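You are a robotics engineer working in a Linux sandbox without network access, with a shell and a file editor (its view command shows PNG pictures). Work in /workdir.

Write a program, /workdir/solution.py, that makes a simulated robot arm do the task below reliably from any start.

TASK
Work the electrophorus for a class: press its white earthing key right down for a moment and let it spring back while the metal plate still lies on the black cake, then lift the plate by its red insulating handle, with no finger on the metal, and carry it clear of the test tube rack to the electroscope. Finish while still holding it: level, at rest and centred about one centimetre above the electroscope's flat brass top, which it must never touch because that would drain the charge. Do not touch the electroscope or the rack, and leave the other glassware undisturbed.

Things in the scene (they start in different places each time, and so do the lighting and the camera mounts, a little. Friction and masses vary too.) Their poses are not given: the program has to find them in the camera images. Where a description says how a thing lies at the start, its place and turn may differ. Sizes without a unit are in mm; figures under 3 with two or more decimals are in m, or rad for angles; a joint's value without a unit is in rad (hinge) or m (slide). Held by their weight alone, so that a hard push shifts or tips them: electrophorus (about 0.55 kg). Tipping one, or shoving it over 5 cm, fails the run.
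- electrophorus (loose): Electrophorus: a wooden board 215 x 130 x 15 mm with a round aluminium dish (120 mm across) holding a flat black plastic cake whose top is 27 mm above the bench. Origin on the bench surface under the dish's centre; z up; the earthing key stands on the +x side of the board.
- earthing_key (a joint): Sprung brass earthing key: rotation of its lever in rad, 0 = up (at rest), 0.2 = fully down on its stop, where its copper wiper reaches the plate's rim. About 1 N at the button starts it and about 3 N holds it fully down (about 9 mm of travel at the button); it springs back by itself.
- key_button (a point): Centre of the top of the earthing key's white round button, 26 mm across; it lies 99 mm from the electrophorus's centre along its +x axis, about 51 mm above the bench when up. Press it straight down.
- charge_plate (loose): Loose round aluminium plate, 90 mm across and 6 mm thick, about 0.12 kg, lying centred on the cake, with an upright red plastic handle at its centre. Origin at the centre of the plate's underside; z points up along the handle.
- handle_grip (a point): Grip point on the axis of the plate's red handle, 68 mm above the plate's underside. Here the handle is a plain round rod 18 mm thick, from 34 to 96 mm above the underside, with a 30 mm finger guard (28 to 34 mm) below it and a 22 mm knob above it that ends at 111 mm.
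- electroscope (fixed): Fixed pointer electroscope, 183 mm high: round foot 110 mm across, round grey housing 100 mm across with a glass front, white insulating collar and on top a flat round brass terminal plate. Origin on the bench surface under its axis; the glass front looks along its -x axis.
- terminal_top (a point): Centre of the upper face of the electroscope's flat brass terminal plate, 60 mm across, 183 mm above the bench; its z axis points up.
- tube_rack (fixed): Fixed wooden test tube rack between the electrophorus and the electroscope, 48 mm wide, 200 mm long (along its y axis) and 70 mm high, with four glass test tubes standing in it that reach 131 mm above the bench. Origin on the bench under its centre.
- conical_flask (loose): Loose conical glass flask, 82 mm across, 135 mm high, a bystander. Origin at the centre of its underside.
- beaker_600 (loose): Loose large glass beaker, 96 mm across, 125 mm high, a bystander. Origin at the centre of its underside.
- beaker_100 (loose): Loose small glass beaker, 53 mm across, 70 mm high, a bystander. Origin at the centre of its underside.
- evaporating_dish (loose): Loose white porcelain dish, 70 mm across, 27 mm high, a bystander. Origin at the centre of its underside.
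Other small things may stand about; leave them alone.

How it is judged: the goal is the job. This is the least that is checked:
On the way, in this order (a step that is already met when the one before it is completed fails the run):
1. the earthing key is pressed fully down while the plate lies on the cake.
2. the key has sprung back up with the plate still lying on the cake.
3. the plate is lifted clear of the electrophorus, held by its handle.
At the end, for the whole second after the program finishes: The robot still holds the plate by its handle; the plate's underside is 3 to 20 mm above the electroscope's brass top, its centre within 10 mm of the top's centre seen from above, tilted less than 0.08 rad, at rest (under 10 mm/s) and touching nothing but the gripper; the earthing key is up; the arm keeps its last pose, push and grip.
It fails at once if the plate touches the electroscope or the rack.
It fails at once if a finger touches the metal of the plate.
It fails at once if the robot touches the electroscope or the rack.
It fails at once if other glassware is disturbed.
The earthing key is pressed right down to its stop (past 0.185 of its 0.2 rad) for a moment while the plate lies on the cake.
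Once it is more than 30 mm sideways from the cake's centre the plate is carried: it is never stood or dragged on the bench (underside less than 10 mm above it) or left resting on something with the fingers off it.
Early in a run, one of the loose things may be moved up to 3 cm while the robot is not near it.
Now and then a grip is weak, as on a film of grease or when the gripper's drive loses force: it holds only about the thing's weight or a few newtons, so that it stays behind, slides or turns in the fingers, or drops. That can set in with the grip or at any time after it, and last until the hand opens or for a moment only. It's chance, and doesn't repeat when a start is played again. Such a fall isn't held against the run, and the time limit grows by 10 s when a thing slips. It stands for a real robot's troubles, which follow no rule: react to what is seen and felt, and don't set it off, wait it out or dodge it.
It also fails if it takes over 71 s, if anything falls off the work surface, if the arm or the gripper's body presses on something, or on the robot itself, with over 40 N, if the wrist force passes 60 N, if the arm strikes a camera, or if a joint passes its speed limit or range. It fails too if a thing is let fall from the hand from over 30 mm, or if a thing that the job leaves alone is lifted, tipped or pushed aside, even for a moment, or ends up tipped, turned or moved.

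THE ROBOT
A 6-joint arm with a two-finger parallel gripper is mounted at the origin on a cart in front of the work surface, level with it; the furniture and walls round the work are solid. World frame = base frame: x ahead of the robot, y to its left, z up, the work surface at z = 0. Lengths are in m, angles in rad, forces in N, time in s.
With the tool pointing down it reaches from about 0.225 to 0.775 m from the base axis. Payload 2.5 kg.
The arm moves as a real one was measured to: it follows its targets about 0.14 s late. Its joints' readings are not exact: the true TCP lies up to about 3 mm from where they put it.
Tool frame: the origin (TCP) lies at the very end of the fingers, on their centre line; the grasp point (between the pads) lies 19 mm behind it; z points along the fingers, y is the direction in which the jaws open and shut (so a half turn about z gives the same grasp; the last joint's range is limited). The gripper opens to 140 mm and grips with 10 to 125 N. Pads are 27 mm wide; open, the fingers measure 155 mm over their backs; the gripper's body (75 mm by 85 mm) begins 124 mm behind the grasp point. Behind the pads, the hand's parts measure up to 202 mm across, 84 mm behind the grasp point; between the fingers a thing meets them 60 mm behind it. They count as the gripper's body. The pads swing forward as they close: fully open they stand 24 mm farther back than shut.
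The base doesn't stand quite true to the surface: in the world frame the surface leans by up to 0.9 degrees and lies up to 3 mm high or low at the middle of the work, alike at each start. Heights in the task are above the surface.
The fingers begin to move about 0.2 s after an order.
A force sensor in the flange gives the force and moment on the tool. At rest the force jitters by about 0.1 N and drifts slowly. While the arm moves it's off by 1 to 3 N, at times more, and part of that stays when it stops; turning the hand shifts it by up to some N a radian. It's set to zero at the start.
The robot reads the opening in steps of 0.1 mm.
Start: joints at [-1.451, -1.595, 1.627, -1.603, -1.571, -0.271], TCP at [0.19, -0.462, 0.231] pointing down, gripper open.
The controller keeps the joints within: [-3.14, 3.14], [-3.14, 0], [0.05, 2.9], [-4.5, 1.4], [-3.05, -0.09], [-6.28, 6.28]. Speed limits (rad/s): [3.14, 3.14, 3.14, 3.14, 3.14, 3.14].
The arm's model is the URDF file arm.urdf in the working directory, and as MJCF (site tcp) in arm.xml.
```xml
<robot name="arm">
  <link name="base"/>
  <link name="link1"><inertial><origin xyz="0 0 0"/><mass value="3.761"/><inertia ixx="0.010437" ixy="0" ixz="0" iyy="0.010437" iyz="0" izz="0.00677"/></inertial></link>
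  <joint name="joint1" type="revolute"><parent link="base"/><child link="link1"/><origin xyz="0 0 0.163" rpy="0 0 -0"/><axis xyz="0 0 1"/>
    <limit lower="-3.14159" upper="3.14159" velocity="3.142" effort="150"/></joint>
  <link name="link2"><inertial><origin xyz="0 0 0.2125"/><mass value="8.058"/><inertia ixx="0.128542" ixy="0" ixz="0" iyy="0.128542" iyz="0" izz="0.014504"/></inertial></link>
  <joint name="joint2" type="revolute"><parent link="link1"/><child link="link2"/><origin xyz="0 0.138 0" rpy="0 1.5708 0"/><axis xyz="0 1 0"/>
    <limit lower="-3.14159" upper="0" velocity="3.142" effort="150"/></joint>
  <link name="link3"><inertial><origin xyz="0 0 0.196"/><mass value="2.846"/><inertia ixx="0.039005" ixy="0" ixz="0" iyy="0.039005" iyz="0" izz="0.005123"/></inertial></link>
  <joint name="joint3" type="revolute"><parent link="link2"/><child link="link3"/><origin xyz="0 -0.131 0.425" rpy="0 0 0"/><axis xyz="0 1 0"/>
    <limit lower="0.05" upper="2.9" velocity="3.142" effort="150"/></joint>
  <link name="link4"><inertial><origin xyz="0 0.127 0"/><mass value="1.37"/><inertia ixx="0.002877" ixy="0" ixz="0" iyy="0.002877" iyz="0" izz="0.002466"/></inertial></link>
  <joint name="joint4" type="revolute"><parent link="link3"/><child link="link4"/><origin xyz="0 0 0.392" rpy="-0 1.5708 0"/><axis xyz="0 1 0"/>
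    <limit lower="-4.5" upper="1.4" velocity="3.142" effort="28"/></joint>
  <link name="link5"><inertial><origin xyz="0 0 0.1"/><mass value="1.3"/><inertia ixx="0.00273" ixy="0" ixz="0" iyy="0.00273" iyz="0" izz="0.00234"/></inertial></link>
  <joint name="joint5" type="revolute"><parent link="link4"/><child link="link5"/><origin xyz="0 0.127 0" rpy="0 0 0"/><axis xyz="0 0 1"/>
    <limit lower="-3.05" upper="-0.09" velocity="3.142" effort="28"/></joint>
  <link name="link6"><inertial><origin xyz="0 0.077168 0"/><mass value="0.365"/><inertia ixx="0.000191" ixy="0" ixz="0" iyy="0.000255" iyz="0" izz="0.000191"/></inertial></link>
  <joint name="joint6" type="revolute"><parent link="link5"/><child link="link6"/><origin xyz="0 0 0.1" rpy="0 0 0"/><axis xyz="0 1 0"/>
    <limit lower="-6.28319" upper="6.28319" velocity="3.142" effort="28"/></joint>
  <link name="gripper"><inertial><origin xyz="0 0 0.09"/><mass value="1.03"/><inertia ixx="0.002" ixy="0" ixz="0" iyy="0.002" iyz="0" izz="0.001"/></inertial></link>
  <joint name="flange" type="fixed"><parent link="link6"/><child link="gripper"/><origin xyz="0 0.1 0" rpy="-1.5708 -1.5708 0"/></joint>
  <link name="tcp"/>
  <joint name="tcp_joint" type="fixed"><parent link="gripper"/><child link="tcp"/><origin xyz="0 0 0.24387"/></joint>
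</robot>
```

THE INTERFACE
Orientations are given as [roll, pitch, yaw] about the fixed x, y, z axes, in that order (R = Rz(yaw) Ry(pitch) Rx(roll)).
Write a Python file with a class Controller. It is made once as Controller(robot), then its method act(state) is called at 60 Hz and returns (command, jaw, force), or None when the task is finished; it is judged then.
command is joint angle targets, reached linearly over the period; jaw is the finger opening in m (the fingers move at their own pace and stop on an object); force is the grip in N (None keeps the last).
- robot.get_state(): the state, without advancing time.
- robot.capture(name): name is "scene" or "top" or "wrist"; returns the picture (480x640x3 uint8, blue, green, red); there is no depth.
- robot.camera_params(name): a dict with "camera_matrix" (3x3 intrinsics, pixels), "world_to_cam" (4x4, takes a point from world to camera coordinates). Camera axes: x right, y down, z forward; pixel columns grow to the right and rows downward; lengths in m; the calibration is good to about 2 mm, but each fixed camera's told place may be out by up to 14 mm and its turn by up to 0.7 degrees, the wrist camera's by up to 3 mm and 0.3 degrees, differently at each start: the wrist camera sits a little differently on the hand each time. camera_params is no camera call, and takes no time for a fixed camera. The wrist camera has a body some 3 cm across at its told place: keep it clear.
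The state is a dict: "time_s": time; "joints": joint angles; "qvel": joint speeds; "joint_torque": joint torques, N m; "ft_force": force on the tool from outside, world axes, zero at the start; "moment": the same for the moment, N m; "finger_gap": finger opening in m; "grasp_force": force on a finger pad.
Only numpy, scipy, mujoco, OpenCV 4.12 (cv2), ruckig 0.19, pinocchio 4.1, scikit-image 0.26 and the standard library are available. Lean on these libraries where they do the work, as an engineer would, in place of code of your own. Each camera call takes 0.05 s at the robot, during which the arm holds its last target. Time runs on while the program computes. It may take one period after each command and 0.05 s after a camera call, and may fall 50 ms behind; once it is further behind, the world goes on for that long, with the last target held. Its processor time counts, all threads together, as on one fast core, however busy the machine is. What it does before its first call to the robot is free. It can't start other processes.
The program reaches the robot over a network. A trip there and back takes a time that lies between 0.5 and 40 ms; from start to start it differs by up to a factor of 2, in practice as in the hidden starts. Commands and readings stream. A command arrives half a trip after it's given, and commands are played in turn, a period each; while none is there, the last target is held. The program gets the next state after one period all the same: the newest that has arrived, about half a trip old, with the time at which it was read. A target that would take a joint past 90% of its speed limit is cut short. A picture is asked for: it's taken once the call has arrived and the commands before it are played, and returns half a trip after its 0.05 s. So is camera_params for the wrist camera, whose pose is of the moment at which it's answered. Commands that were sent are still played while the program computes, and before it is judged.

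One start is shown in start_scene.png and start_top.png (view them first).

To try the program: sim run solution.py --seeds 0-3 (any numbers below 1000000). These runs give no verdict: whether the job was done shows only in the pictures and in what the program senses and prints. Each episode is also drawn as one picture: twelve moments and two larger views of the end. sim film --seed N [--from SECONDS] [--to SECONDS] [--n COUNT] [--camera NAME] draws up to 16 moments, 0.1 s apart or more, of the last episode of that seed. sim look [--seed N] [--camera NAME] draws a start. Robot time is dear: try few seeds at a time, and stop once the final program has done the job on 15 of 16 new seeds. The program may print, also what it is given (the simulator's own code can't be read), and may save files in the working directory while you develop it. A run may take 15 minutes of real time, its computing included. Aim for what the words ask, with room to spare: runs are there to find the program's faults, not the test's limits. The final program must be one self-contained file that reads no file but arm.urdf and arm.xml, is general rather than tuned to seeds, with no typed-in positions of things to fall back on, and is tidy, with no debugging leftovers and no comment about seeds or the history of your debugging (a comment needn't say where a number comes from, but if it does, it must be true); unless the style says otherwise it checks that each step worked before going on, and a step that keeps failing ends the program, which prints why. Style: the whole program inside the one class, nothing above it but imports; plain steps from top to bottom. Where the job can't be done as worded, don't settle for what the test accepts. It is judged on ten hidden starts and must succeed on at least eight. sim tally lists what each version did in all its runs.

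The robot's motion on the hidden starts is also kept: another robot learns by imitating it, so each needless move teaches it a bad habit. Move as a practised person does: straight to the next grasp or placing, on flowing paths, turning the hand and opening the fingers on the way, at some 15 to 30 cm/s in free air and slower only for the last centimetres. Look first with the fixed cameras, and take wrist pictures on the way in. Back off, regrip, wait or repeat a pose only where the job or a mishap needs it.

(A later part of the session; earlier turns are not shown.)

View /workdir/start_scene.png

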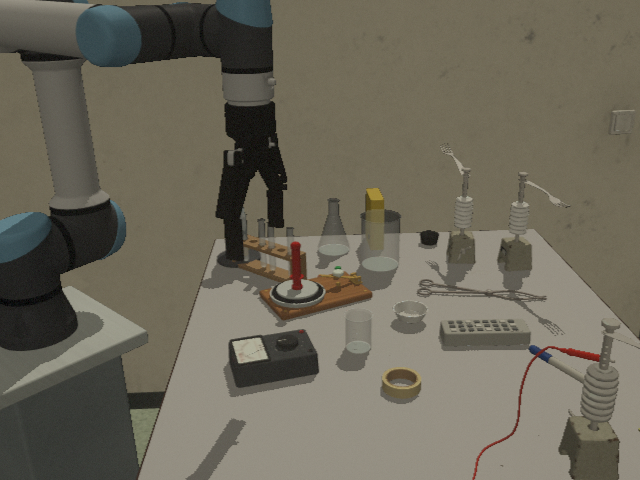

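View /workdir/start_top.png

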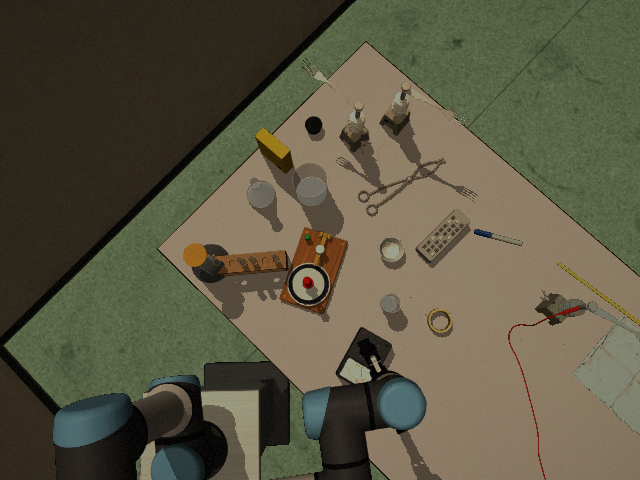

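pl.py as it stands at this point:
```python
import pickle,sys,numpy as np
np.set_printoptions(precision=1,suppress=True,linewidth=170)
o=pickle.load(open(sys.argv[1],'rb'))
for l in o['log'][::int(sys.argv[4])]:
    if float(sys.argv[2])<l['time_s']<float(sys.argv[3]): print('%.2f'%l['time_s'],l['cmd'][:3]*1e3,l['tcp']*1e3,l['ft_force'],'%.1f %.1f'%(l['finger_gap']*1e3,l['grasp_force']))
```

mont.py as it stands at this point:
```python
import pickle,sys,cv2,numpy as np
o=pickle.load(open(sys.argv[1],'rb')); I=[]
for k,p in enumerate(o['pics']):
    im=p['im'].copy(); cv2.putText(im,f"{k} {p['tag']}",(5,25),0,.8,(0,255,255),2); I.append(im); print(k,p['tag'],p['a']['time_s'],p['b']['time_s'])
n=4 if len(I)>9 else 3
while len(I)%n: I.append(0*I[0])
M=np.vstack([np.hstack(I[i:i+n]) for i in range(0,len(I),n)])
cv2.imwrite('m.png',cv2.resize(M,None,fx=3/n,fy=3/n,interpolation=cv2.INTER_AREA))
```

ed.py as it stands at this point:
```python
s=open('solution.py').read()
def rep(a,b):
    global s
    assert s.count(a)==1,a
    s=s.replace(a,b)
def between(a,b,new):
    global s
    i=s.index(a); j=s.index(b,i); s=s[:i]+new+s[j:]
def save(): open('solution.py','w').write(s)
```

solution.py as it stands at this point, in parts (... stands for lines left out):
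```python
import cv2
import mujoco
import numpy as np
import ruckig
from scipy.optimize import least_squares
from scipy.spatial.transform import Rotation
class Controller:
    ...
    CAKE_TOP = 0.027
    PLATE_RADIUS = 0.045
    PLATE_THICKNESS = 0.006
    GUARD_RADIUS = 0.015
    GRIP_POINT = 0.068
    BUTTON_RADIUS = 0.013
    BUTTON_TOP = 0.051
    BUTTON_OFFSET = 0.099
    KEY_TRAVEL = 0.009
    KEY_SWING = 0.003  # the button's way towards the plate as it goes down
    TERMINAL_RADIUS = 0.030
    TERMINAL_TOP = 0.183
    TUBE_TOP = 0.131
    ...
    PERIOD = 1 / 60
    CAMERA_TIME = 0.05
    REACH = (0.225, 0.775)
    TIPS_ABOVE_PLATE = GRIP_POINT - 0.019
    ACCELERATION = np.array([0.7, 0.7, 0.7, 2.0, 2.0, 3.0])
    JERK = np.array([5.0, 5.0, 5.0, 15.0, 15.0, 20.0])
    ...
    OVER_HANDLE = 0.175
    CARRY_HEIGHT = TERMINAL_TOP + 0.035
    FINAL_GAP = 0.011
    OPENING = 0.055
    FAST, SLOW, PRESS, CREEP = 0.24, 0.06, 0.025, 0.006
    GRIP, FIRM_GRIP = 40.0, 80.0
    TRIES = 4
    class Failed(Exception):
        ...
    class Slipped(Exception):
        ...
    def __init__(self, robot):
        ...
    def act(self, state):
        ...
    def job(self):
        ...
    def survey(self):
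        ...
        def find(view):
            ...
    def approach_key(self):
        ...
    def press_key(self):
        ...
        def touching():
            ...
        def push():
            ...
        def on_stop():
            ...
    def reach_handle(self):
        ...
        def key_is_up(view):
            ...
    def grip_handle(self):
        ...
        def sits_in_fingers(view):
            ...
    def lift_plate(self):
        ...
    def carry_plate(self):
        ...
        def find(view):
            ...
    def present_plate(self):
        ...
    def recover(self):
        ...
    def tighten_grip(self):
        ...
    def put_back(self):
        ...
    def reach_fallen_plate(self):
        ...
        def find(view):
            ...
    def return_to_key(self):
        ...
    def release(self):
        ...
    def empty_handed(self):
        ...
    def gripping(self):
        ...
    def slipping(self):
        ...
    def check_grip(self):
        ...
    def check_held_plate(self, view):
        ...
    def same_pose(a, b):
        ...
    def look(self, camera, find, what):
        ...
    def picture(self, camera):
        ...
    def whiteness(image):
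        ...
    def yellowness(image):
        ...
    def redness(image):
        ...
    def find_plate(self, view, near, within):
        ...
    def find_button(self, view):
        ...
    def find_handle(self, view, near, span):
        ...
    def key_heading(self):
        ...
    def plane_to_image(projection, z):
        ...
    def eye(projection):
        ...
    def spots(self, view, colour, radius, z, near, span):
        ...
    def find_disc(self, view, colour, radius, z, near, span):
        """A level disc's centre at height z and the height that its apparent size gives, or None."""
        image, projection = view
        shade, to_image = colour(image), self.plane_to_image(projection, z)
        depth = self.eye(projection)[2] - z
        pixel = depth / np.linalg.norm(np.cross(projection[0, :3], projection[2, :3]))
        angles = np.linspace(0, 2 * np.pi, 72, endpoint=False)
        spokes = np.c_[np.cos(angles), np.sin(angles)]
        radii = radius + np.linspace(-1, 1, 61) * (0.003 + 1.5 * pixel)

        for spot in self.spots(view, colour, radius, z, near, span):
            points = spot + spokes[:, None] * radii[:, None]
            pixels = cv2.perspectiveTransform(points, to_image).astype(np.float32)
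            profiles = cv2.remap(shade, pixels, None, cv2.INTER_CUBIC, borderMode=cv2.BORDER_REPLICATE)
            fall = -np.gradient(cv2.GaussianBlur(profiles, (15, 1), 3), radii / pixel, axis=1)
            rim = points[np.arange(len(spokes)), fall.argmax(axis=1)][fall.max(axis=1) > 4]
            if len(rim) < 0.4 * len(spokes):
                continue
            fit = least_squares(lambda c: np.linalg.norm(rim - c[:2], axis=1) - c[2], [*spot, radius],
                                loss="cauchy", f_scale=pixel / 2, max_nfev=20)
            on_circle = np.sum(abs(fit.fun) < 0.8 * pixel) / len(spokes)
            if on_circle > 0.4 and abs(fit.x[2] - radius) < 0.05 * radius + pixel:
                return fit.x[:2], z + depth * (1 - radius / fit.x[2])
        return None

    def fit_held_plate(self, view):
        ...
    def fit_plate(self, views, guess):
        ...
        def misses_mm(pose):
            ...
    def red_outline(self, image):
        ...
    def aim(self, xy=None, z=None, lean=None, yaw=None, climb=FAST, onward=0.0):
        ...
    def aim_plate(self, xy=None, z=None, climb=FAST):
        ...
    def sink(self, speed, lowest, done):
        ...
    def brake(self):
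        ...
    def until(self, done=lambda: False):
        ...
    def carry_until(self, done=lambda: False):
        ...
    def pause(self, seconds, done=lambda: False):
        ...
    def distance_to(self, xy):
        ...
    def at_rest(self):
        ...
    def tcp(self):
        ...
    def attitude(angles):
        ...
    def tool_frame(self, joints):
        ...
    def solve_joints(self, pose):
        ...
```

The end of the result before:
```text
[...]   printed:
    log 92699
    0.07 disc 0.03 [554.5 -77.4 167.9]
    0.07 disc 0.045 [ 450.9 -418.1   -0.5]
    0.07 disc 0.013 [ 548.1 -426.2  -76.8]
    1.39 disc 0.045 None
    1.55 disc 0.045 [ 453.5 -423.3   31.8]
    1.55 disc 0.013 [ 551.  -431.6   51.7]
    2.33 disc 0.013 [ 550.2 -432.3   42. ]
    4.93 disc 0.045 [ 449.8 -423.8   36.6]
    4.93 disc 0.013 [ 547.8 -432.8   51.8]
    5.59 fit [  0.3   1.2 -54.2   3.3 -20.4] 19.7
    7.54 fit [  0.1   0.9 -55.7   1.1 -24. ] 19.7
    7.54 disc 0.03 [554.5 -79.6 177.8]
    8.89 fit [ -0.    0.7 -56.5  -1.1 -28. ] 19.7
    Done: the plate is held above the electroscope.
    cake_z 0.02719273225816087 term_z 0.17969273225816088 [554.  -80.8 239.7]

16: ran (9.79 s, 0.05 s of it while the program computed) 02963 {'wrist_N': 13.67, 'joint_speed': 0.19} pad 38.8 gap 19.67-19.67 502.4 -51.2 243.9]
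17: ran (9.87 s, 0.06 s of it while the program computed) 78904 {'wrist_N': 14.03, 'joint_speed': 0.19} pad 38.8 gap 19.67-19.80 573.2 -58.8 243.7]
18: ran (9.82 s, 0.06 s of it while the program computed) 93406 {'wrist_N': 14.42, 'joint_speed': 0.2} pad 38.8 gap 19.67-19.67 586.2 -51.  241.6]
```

```bash
cd /workdir; python3 pl.py d/20818.pkl 4.9 8 2; python3 mont.py d/20818.pkl >/dev/null; cp m.png m2.png; python3 mont.py d/92699.pkl; grep -A16 'seed 18:' r1.txt
```

View /workdir/m.png

View /workdir/m2.png

```text
4.92 [ 367.2 -325.4   75.4] [ 367.2 -325.2   75.5] [2.7 0.5 0.2] 32.6 0.0
4.96 [ 367.2 -325.4   75.4] [ 367.2 -325.3   75.5] [2.8 0.3 0.2] 24.3 0.2
4.99 [ 367.2 -325.4   75.4] [ 367.2 -325.3   75.4] [ 2.6  0.3 -0.4] 19.7 38.8
5.03 [ 367.2 -325.4   75.4] [ 367.2 -325.4   75.4] [2.9 0.7 0.5] 19.7 38.8
5.12 [ 367.2 -325.4   75.4] [ 367.2 -325.4   75.4] [2.7 0.9 0.9] 19.7 38.8
5.15 [ 367.2 -325.4   75.7] [ 367.2 -325.4   75.5] [2.7 1.  0.8] 19.7 38.8
5.18 [ 367.2 -325.4   76.2] [ 367.2 -325.5   75.5] [ 2.8  0.8 -0.4] 19.7 39.5
5.22 [ 367.2 -325.4   77.4] [ 367.1 -325.4   75.4] [ 2.8  0.4 -0.7] 19.7 39.5
5.25 [ 367.2 -325.4   79.3] [ 367.1 -325.3   76.2] [ 2.8  0.4 -1. ] 20.5 13.9
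5.35 [ 367.2 -325.4   81.8] [ 367.1 -325.3   76.8] [ 2.2  0.8 -0.6] 20.7 8.7
5.38 [ 367.4 -325.2   84.8] [ 367.1 -325.4   77.3] [ 2.5  0.4 -0.6] 20.7 8.6
5.42 [ 367.7 -324.8   88.2] [ 367.1 -325.3   78. ] [ 2.1  0.5 -1.3] 20.7 8.4
5.45 [ 368.2 -324.3   91.7] [ 367.1 -325.2   79.1] [ 2.3  0.3 -1.6] 20.7 8.2
5.48 [ 368.6 -323.8   95.1] [ 367.2 -325.1   80.8] [ 2.7  0.6 -1.9] 20.7 8.0
5.52 [ 369.  -323.4   98.3] [ 367.3 -324.9   83.1] [ 2.5  0.9 -1.7] 20.7 7.8
5.55 [ 369.2 -323.2  101.1] [ 367.5 -324.8   85.8] [ 2.5  0.9 -1. ] 20.7 7.5
5.58 [ 369.2 -323.1  103.2] [ 367.9 -324.5   88.7] [ 2.  -0.1 -0.7] 20.7 7.2
5.62 [ 369.3 -323.1  104.6] [ 368.2 -324.2   91.8] [ 1.9  0.6 -0.8] 20.7 7.0
5.65 [ 369.3 -323.1  105.3] [ 368.6 -323.9   94.8] [ 2.5  1.1 -1.5] 20.7 6.7
5.68 [ 369.3 -323.1  105.1] [ 368.9 -323.7   97.5] [ 2.1 -0.5 -1.5] 20.7 6.5
5.72 [ 369.3 -323.1  104.2] [ 369.1 -323.6   99.9] [ 1.5 -0.9 -0.4] 20.7 6.3
5.75 [ 369.3 -323.1  102.5] [ 369.2 -323.5  101.7] [ 2.  -0.6 -0.1] 20.6 7.8
5.78 [ 369.3 -323.1  100.1] [ 369.3 -323.4  102.9] [ 2.  -0.5 -0.4] 20.5 8.4
5.82 [ 369.3 -323.1   97.2] [ 369.3 -323.4  103.4] [ 2.3 -0.4 -0.1] 20.5 8.4
5.85 [ 369.3 -323.1   94.1] [ 369.3 -323.4  103.3] [ 2.3 -0.5  1.7] 20.5 8.5
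5.88 [ 369.3 -323.1   90.8] [ 369.4 -323.4  102.4] [ 2.8 -0.9  1.8] 20.5 8.6
5.92 [ 369.3 -323.1   87.6] [ 369.4 -323.4  100.8] [2.8 0.4 1.7] 20.5 8.8
5.95 [ 369.3 -323.1   84.6] [ 369.4 -323.4   98.8] [ 2.9 -0.1  1.9] 20.5 9.0
5.98 [ 369.3 -323.1   82.1] [ 369.4 -323.4   96.3] [1.7 0.  1.6] 20.5 9.3
6.02 [ 369.3 -323.1   80.2] [ 369.4 -323.3   93.5] [ 2.1 -0.3  1.1] 20.5 9.7
6.05 [ 369.3 -323.1   79.1] [ 369.4 -323.3   90.7] [ 2.  -0.6  1. ] 20.6 10.1
6.08 [ 369.3 -323.1   78.5] [ 369.3 -323.3   88. ] [1.1 0.6 1.8] 20.6 10.4
6.12 [ 369.3 -323.1   78.2] [ 369.3 -323.2   85.4] [ 1.8 -0.4  1.8] 20.6 10.8
6.15 [ 369.3 -323.1   78.2] [ 369.2 -323.2   83.4] [ 2.4 -0.1  1.9] 20.6 11.1
6.18 [ 369.3 -323.1   78.2] [ 369.2 -323.2   81.7] [ 1.7 -0.1  1.3] 20.6 11.3
6.22 [ 369.3 -323.1   78.1] [ 369.2 -323.2   80.6] [2.1 0.  1.7] 20.6 11.5
6.25 [ 369.3 -323.1   77.8] [ 369.2 -323.2   79.8] [ 2.2 -0.2  0.9] 20.6 9.3
6.28 [ 369.3 -323.1   77.3] [ 369.2 -323.2   79.2] [ 1.9 -0.2  1.4] 20.7 8.8
6.32 [ 369.3 -323.1   76.8] [ 369.2 -323.2   78.8] [ 1.8 -0.   1.4] 20.7 8.7
6.35 [ 369.3 -323.1   76.3] [ 369.3 -323.2   78.5] [ 1.9 -0.4  1.4] 20.7 8.6
6.38 [ 369.3 -323.1   75.8] [ 369.3 -323.2   78.1] [ 1.9 -0.   1.5] 20.7 8.6
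6.42 [ 369.3 -323.1   75.3] [ 369.3 -323.2   77.7] [2.3 0.4 1.3] 20.7 8.6
6.45 [ 369.3 -323.1   74.8] [ 369.3 -323.2   77.3] [1.9 0.1 1.8] 20.7 8.6
6.48 [ 369.3 -323.1   74.3] [ 369.3 -323.2   76.8] [1.8 0.6 1.3] 20.7 8.6
6.52 [ 369.3 -323.1   73.8] [ 369.3 -323.2   76.3] [2.2 0.4 1.5] 20.7 8.6
6.55 [ 369.3 -323.1   73.3] [ 369.3 -323.2   75.9] [2.  0.6 1.8] 20.7 8.6
6.58 [ 369.3 -323.1   72.8] [ 369.3 -323.2   75.4] [2.  0.6 1.7] 20.7 8.6
6.62 [ 369.3 -323.1   72.3] [ 369.3 -323.2   74.9] [2.  0.9 1.6] 20.7 8.6
6.65 [ 369.3 -323.1   71.8] [ 369.3 -323.1   74.4] [2.1 0.9 1.6] 20.7 8.6
6.68 [ 369.3 -323.1   71.4] [ 369.3 -323.2   73.8] [2.  0.7 1.4] 20.7 8.6
6.72 [ 369.3 -323.1   71.2] [ 369.3 -323.2   73.4] [2.5 0.4 0.8] 20.7 8.6
6.75 [ 369.3 -323.1   71.2] [ 369.3 -323.2   72.9] [2.  0.7 1.6] 20.7 8.6
6.78 [ 369.3 -323.1   71.2] [ 369.3 -323.2   72.4] [2.2 0.5 0.8] 20.7 8.6
6.82 [ 369.3 -323.1   71.2] [ 369.3 -323.2   72.1] [2.1 1.1 0.7] 20.7 8.6
6.85 [ 369.3 -323.1   71.2] [ 369.3 -323.2   71.8] [2.2 0.7 0.9] 20.7 8.6
6.88 [ 369.3 -323.1   71.2] [ 369.3 -323.2   71.6] [2.2 0.5 0.4] 23.0 0.0
6.92 [ 369.3 -323.1   71.2] [ 369.3 -323.1   71.5] [2.6 0.5 0.4] 30.6 0.0
6.95 [ 369.3 -323.1   71.2] [ 369.2 -323.1   71.3] [2.4 0.7 0.1] 38.9 0.0
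6.98 [ 369.3 -323.1   71.2] [ 369.3 -323.1   71.3] [2.6 0.7 0.2] 47.3 0.0
7.08 [ 369.3 -323.2   71.2] [ 369.3 -323.1   71.2] [2.4 0.8 0.2] 55.0 0.0
7.11 [ 369.3 -323.3   71.5] [ 369.2 -323.1   71.2] [2.1 0.6 0.2] 55.0 0.0
7.14 [ 369.4 -323.7   72. ] [ 369.2 -323.2   71.2] [2.3 0.6 0.4] 55.0 0.0
7.17 [ 369.5 -324.2   72.8] [ 369.3 -323.2   71.2] [2.1 0.6 0.3] 55.0 0.0
7.21 [ 369.5 -324.7   73.8] [ 369.2 -323.2   71.3] [2.2 0.6 0.1] 55.0 0.0
7.24 [ 369.6 -325.1   74.6] [ 369.3 -323.4   71.5] [ 2.4  0.9 -0.1] 55.0 0.0
7.28 [ 369.6 -325.3   75.2] [ 369.4 -323.6   71.9] [2.4 1.1 0. ] 55.0 0.0
7.31 [ 369.7 -325.3   75.4] [ 369.4 -324.    72.5] [ 1.9  0.4 -0.1] 55.0 0.0
7.34 [ 369.7 -325.3   75.4] [ 369.5 -324.3   73.1] [ 2.2  0.8 -0.6] 55.0 0.0
7.38 [ 369.7 -325.3   75.4] [ 369.5 -324.6   73.7] [ 2.3  0.6 -0.6] 55.0 0.0
7.41 [ 369.7 -325.3   75.4] [ 369.5 -324.9   74.3] [ 2.   0.2 -0.1] 55.0 0.0
7.44 [ 369.7 -325.3   75.4] [ 369.6 -325.1   74.7] [1.8 0.1 0.3] 55.0 0.0
7.47 [ 369.7 -325.3   75.4] [ 369.6 -325.2   75. ] [2.1 0.2 0. ] 49.1 0.0
7.51 [ 369.7 -325.3   75.4] [ 369.6 -325.2   75.1] [2.  0.4 0.2] 40.9 0.0
7.54 [ 369.7 -325.3   75.4] [ 369.6 -325.2   75.2] [2.  0.1 0.1] 32.6 0.0
7.58 [ 369.7 -325.3   75.4] [ 369.6 -325.3   75.3] [1.8 0.2 0.3] 24.3 0.4
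7.61 [ 369.7 -325.3   75.4] [ 369.6 -325.3   75.4] [ 2.  -0.  -1.1] 19.8 38.9
7.64 [ 369.7 -325.3   75.4] [ 369.6 -325.3   75.3] [ 2.3  0.1 -0.6] 19.7 38.8
7.74 [ 369.7 -325.3   75.4] [ 369.6 -325.3   75.4] [ 2.4  0.2 -0.6] 19.7 38.8
7.78 [ 369.7 -325.3   75.7] [ 369.6 -325.3   75.4] [ 2.3  0.2 -0.6] 19.7 38.8
7.81 [ 369.7 -325.3   76.2] [ 369.6 -325.3   75.4] [ 2.5  0.1 -0.7] 19.7 38.8
7.84 [ 369.7 -325.3   77.4] [ 369.6 -325.2   75.4] [ 2.3  0.3 -0.8] 19.7 38.8
7.88 [ 369.7 -325.3   79.3] [ 369.6 -325.2   75.4] [ 2.2  0.  -0.9] 19.7 38.8
7.91 [ 369.7 -325.3   81.9] [ 369.6 -325.2   75.7] [ 2.  -0.2 -1.4] 19.7 38.8
7.94 [ 369.7 -325.3   85.3] [ 369.6 -325.2   76.2] [ 1.7  0.6 -1.6] 19.7 38.8
7.97 [ 369.7 -325.3   89.5] [ 369.5 -325.2   77.1] [ 1.9  0.8 -1.1] 19.7 38.8
0 0.0 0.0083 0.075
1 1.3 1.325 1.3917
2 1.5 1.4917 1.55
3 2.3 2.2667 2.3333
4 4.9 4.8667 4.9333
5 5.5 5.5333 5.5917
6 7.5 7.475 7.5417
7 8.8 8.825 8.8917
8 8.9 8.8917 8.95
seed 18: ran (9.82 s, 0.06 s of it while the program computed)
  peaks (forces smoothed over 0.04 s; joint_speed as a share of its limit): {'wrist_N': 14.42, 'joint_speed': 0.2}
  printed:
    log 93406
    0.07 disc 0.03 [588.7 -47.3 154.5]
    0.07 disc 0.045 [ 485.7 -310.5  -12.8]
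    0.07 disc 0.013 [ 575.7 -344.9  -76. ]
    1.57 disc 0.045 [ 481.  -321.5   35.9]
    1.57 disc 0.013 [ 572.1 -356.3   54.5]
    2.41 disc 0.013 [ 571.9 -357.2   52.2]
    4.95 disc 0.045 [ 480.8 -322.7   34.3]
    4.95 disc 0.013 [ 572.1 -358.    50.2]
    5.47 fit [ -1.8  -1.2 -56.4  12.4 -36.4] 19.7
    7.14 fit [ -2.1  -0.9 -57.2  16.9 -32.6] 19.7
    7.14 disc 0.03 [584.1 -51.5 179.6]
    8.46 fit [ -2.1  -1.  -57.1  16.4 -32. ] 19.7
    Done: the plate is held above the electroscope.
```

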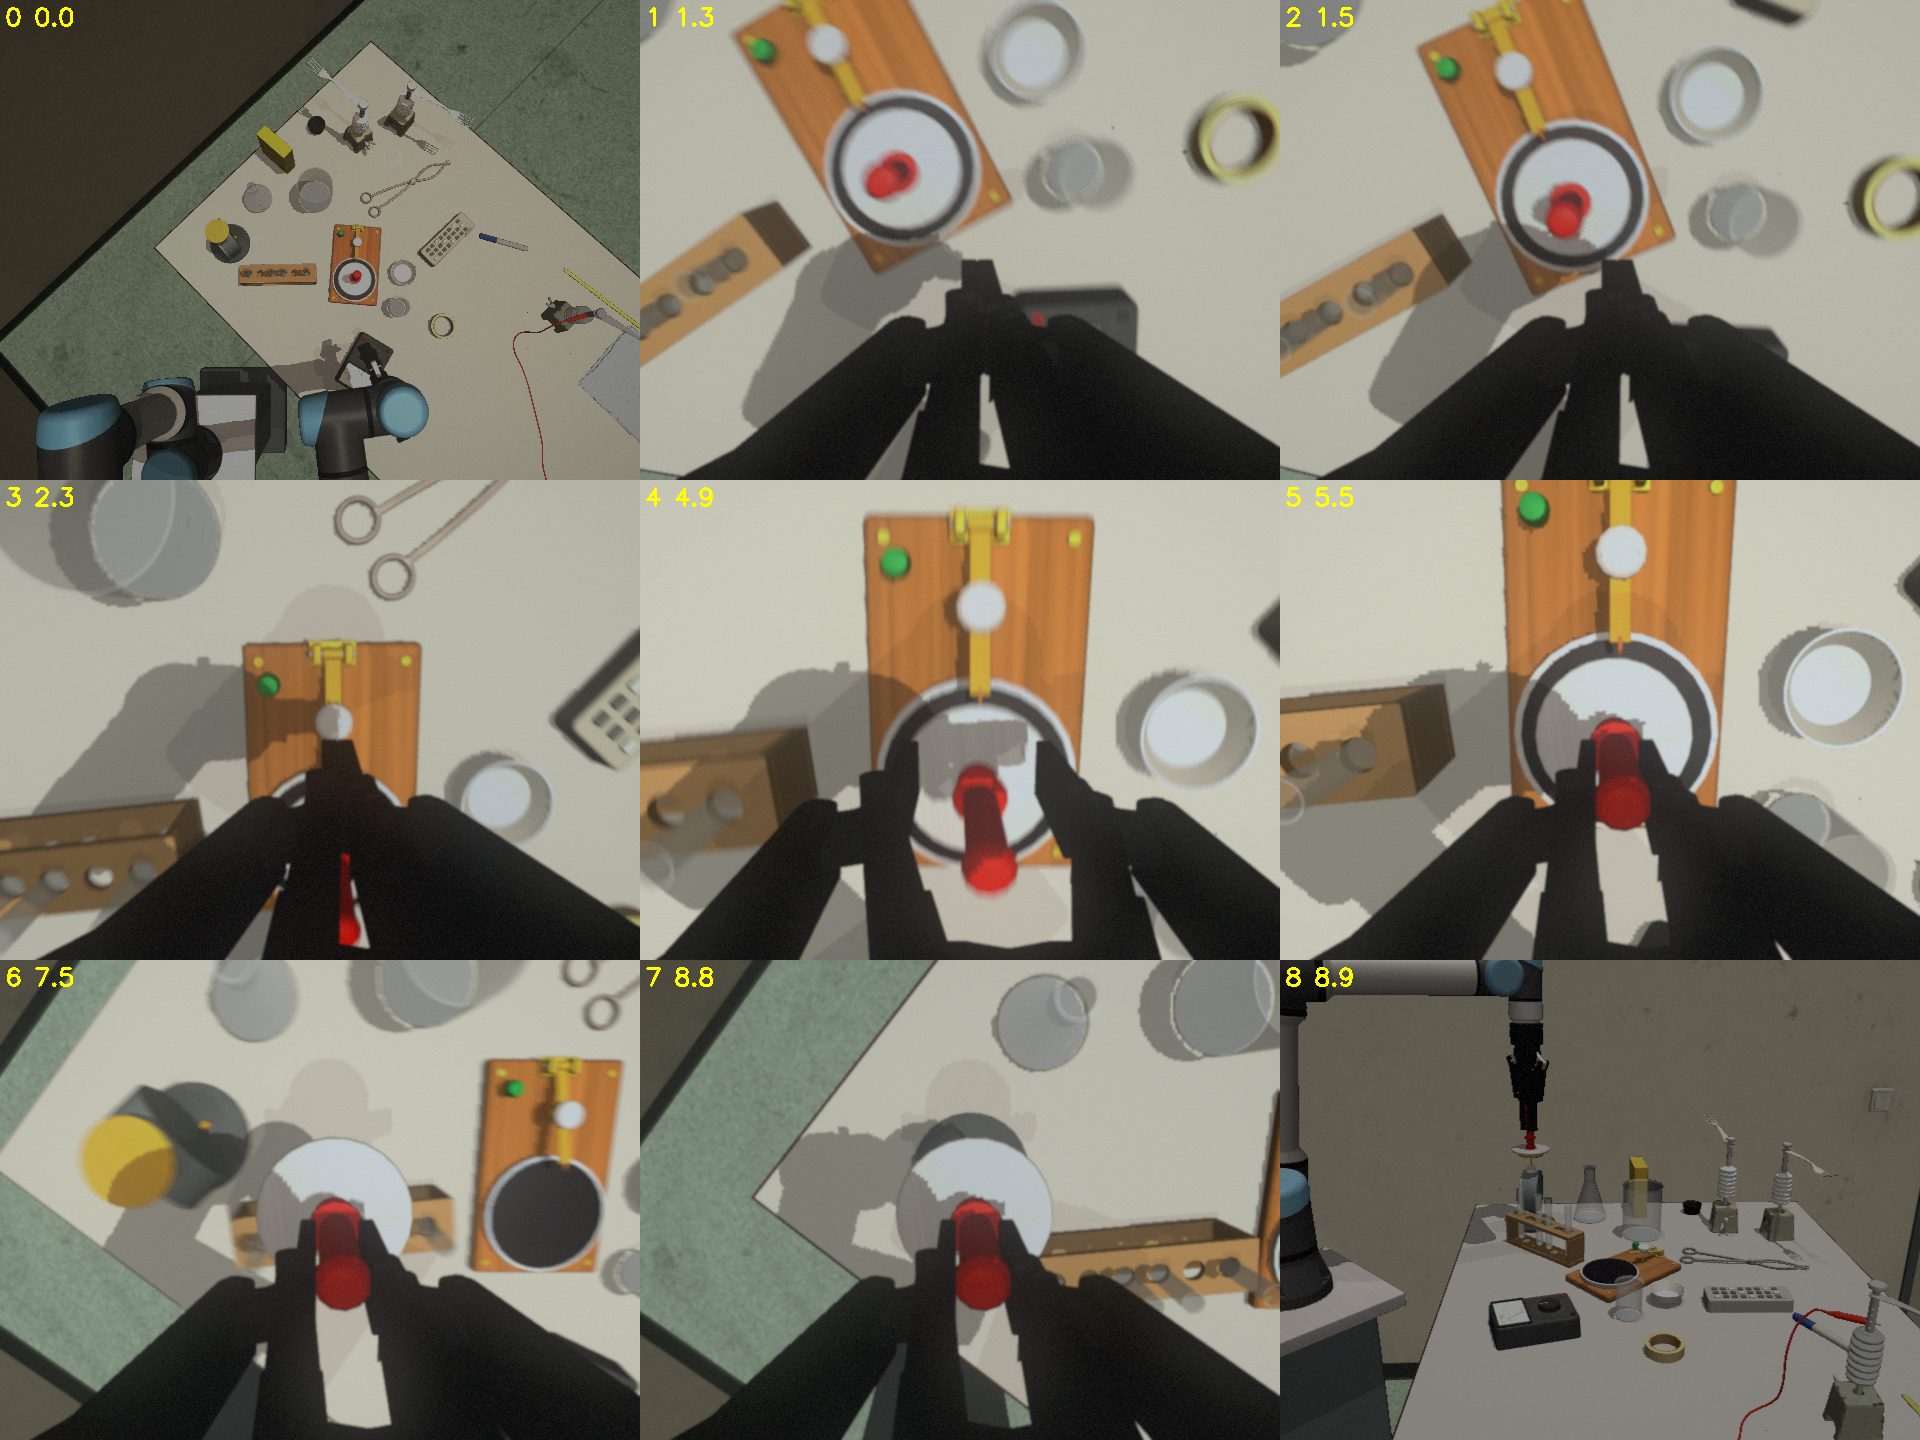

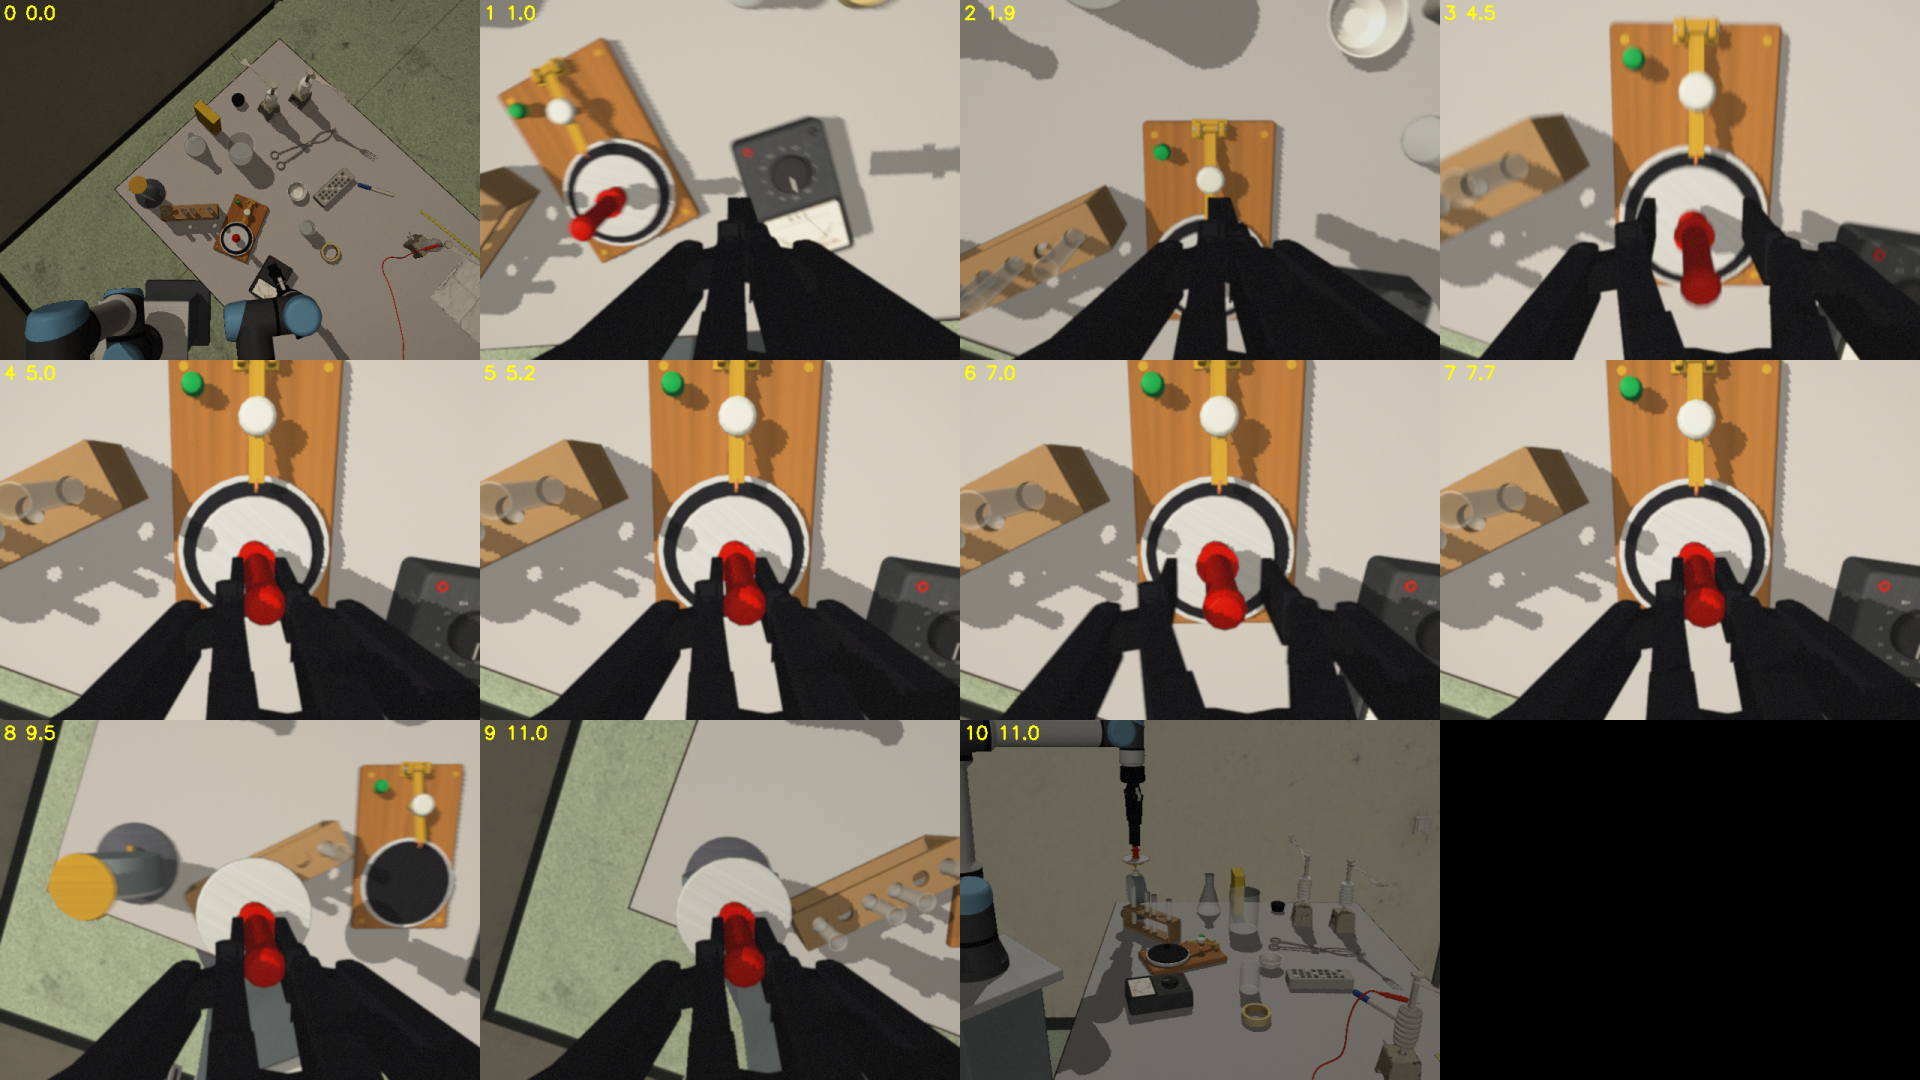

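```bash
cd /workdir; cat > off.py <<'E'
import glob,pickle,numpy as np,time
from solution import Controller as C
np.set_printoptions(precision=1,suppress=True,linewidth=200)
R=[]
for fn in sorted(glob.glob('d/[0-9]*.pkl')):
    o=pickle.load(open(fn,'rb')); c=C.__new__(C); V=[(p['im'].astype('f4'),p['P']) for p in o['pics']]
    if '92699' in fn: V.pop(2)
    c.picture=lambda n:V[0]; list(c.survey()); ok=[c.find_plate(V[1],c.plate,.07),c.find_button(V[1])]; p1=c.plate; r=[c.plate_level,c.button_level]; d1=np.linalg.norm(c.plate-c.button)
    ok.append(c.find_button(V[2])); r.append(c.button_level)
    ok+=[c.find_plate(V[3],c.plate,.02),c.find_button(V[3])]; r+=[c.button_level,c.plate_level]
    t=c.find_disc(V[-3],c.yellowness,.03,.183,c.terminal,(0,.05)); R.append(t[1]-c.plate_level+.006)
    print(fn,np.array(ok)*1,np.array(r+[t[1],R[-1]])*1e3,(c.plate-p1)*1e3,np.r_[d1,np.linalg.norm(c.plate-c.button)]*1e3)
print(np.mean(R),np.std(R))
E
python3 off.py | tail -1; python3 - <<'E'
from ed import *
rep("(0.003 + 1.5 * pixel)","(0.005 + pixel)")
rep('''            rim = points[np.arange(len(spokes)), fall.argmax(axis=1)][fall.max(axis=1) > 4]
''','''            # Motion blur widens an edge but leaves the middle of its slope in place.
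            steepest = fall.max(axis=1)
            slope = np.maximum(fall - 0.35 * steepest[:, None], 1e-6)
            rim = (spot + spokes * (slope @ radii / slope.sum(axis=1))[:, None])[steepest > 3]
''')
rep("< 0.8 * pixel","< pixel")
save()
E
python3 off.py
```

```text
0.1547045416890368 0.0029557581386257946
d/02414.pkl [1 1 1 1 1] [ 28.8  37.4  46.   38.5  29.1 180.  156.9] [ 4.2 -1.2] [98.3 98.5]
d/02963.pkl [1 1 1 1 1] [ 29.2  39.8  38.1  39.8  30.1 182.2 158.1] [ 2.1 -1.1] [98.1 98.5]
d/04353.pkl [1 1 1 1 1] [ 29.6  33.3  46.1  39.3  30.8 179.3 154.4] [ 1.  -0.4] [97.3 97.5]
d/16358.pkl [1 1 1 1 1] [ 30.7  45.8  51.   43.5  31.7 182.2 156.4] [ 3.  -0.3] [99.2 99. ]
d/18332.pkl [1 1 1 1 1] [ 29.1  29.3  34.1  37.5  30.1 179.5 155.4] [-0.4 -1.1] [98.4 98.6]
d/18869.pkl [1 1 1 1 1] [ 30.4  44.   47.   44.7  31.  181.2 156.3] [ 1.8 -0.8] [98.6 98.7]
d/20818.pkl [1 1 1 1 1] [ 30.1  34.1  33.2  37.6  30.8 173.1 148.3] [ 0.9 -1.4] [98.7 98.6]
d/38588.pkl [1 1 1 1 1] [ 26.9  27.3  40.4  39.   29.7 178.1 154.4] [ 1.5 -2.8] [97.9 97.7]
d/64494.pkl [1 1 1 1 1] [ 27.7  40.5  34.8  42.4  27.5 179.4 157.9] [-0.1 -1.7] [97.4 97.7]
d/66422.pkl [1 1 1 1 1] [ 27.6  41.7  42.3  42.1  28.2 178.5 156.2] [3.7 0.8] [97.5 97.5]
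d/69378.pkl [1 1 1 1 1] [ 27.1  39.2  37.7  36.4  27.  178.8 157.8] [ 0.9 -0.7] [97.2 97.4]
d/70216.pkl [1 1 1 1 1] [ 29.4  44.2  48.1  42.4  30.7 182.3 157.6] [ 2.  -3.3] [97.5 97.4]
d/71865.pkl [1 1 1 1 1] [ 28.3  42.9  44.5  41.3  28.5 179.3 156.8] [ 0.5 -1.3] [97.5 97.3]
d/74313.pkl [1 1 1 1 1] [ 29.1  43.4  46.   42.8  30.7 182.1 157.4] [ 0.8 -1.8] [97.6 97.8]
d/76213.pkl [1 1 1 1 1] [ 30.8  41.4  47.1  43.3  31.3 182.2 156.9] [2.6 0.4] [99.1 99.4]
d/78904.pkl [1 1 1 1 1] [ 30.6  32.5  39.9  41.   31.7 181.7 156. ] [2.2 0.4] [99.6 99.8]
d/85762.pkl [1 1 1 1 1] [ 31.1  41.1  38.7  42.4  31.1 181.4 156.3] [ 2.7 -1.4] [97.6 97.9]
d/92699.pkl [1 1 1 1 1] [ 34.1  52.2  37.5  42.2  33.3 178.3 151. ] [-6.6 -1.6] [97.8 98.2]
d/93406.pkl [1 1 1 1 1] [ 34.   45.5  51.   48.7  34.1 180.3 152.2] [-0.2 -1.3] [97.7 97.9]
0.1555969336020479 0.0024956269738979965
```

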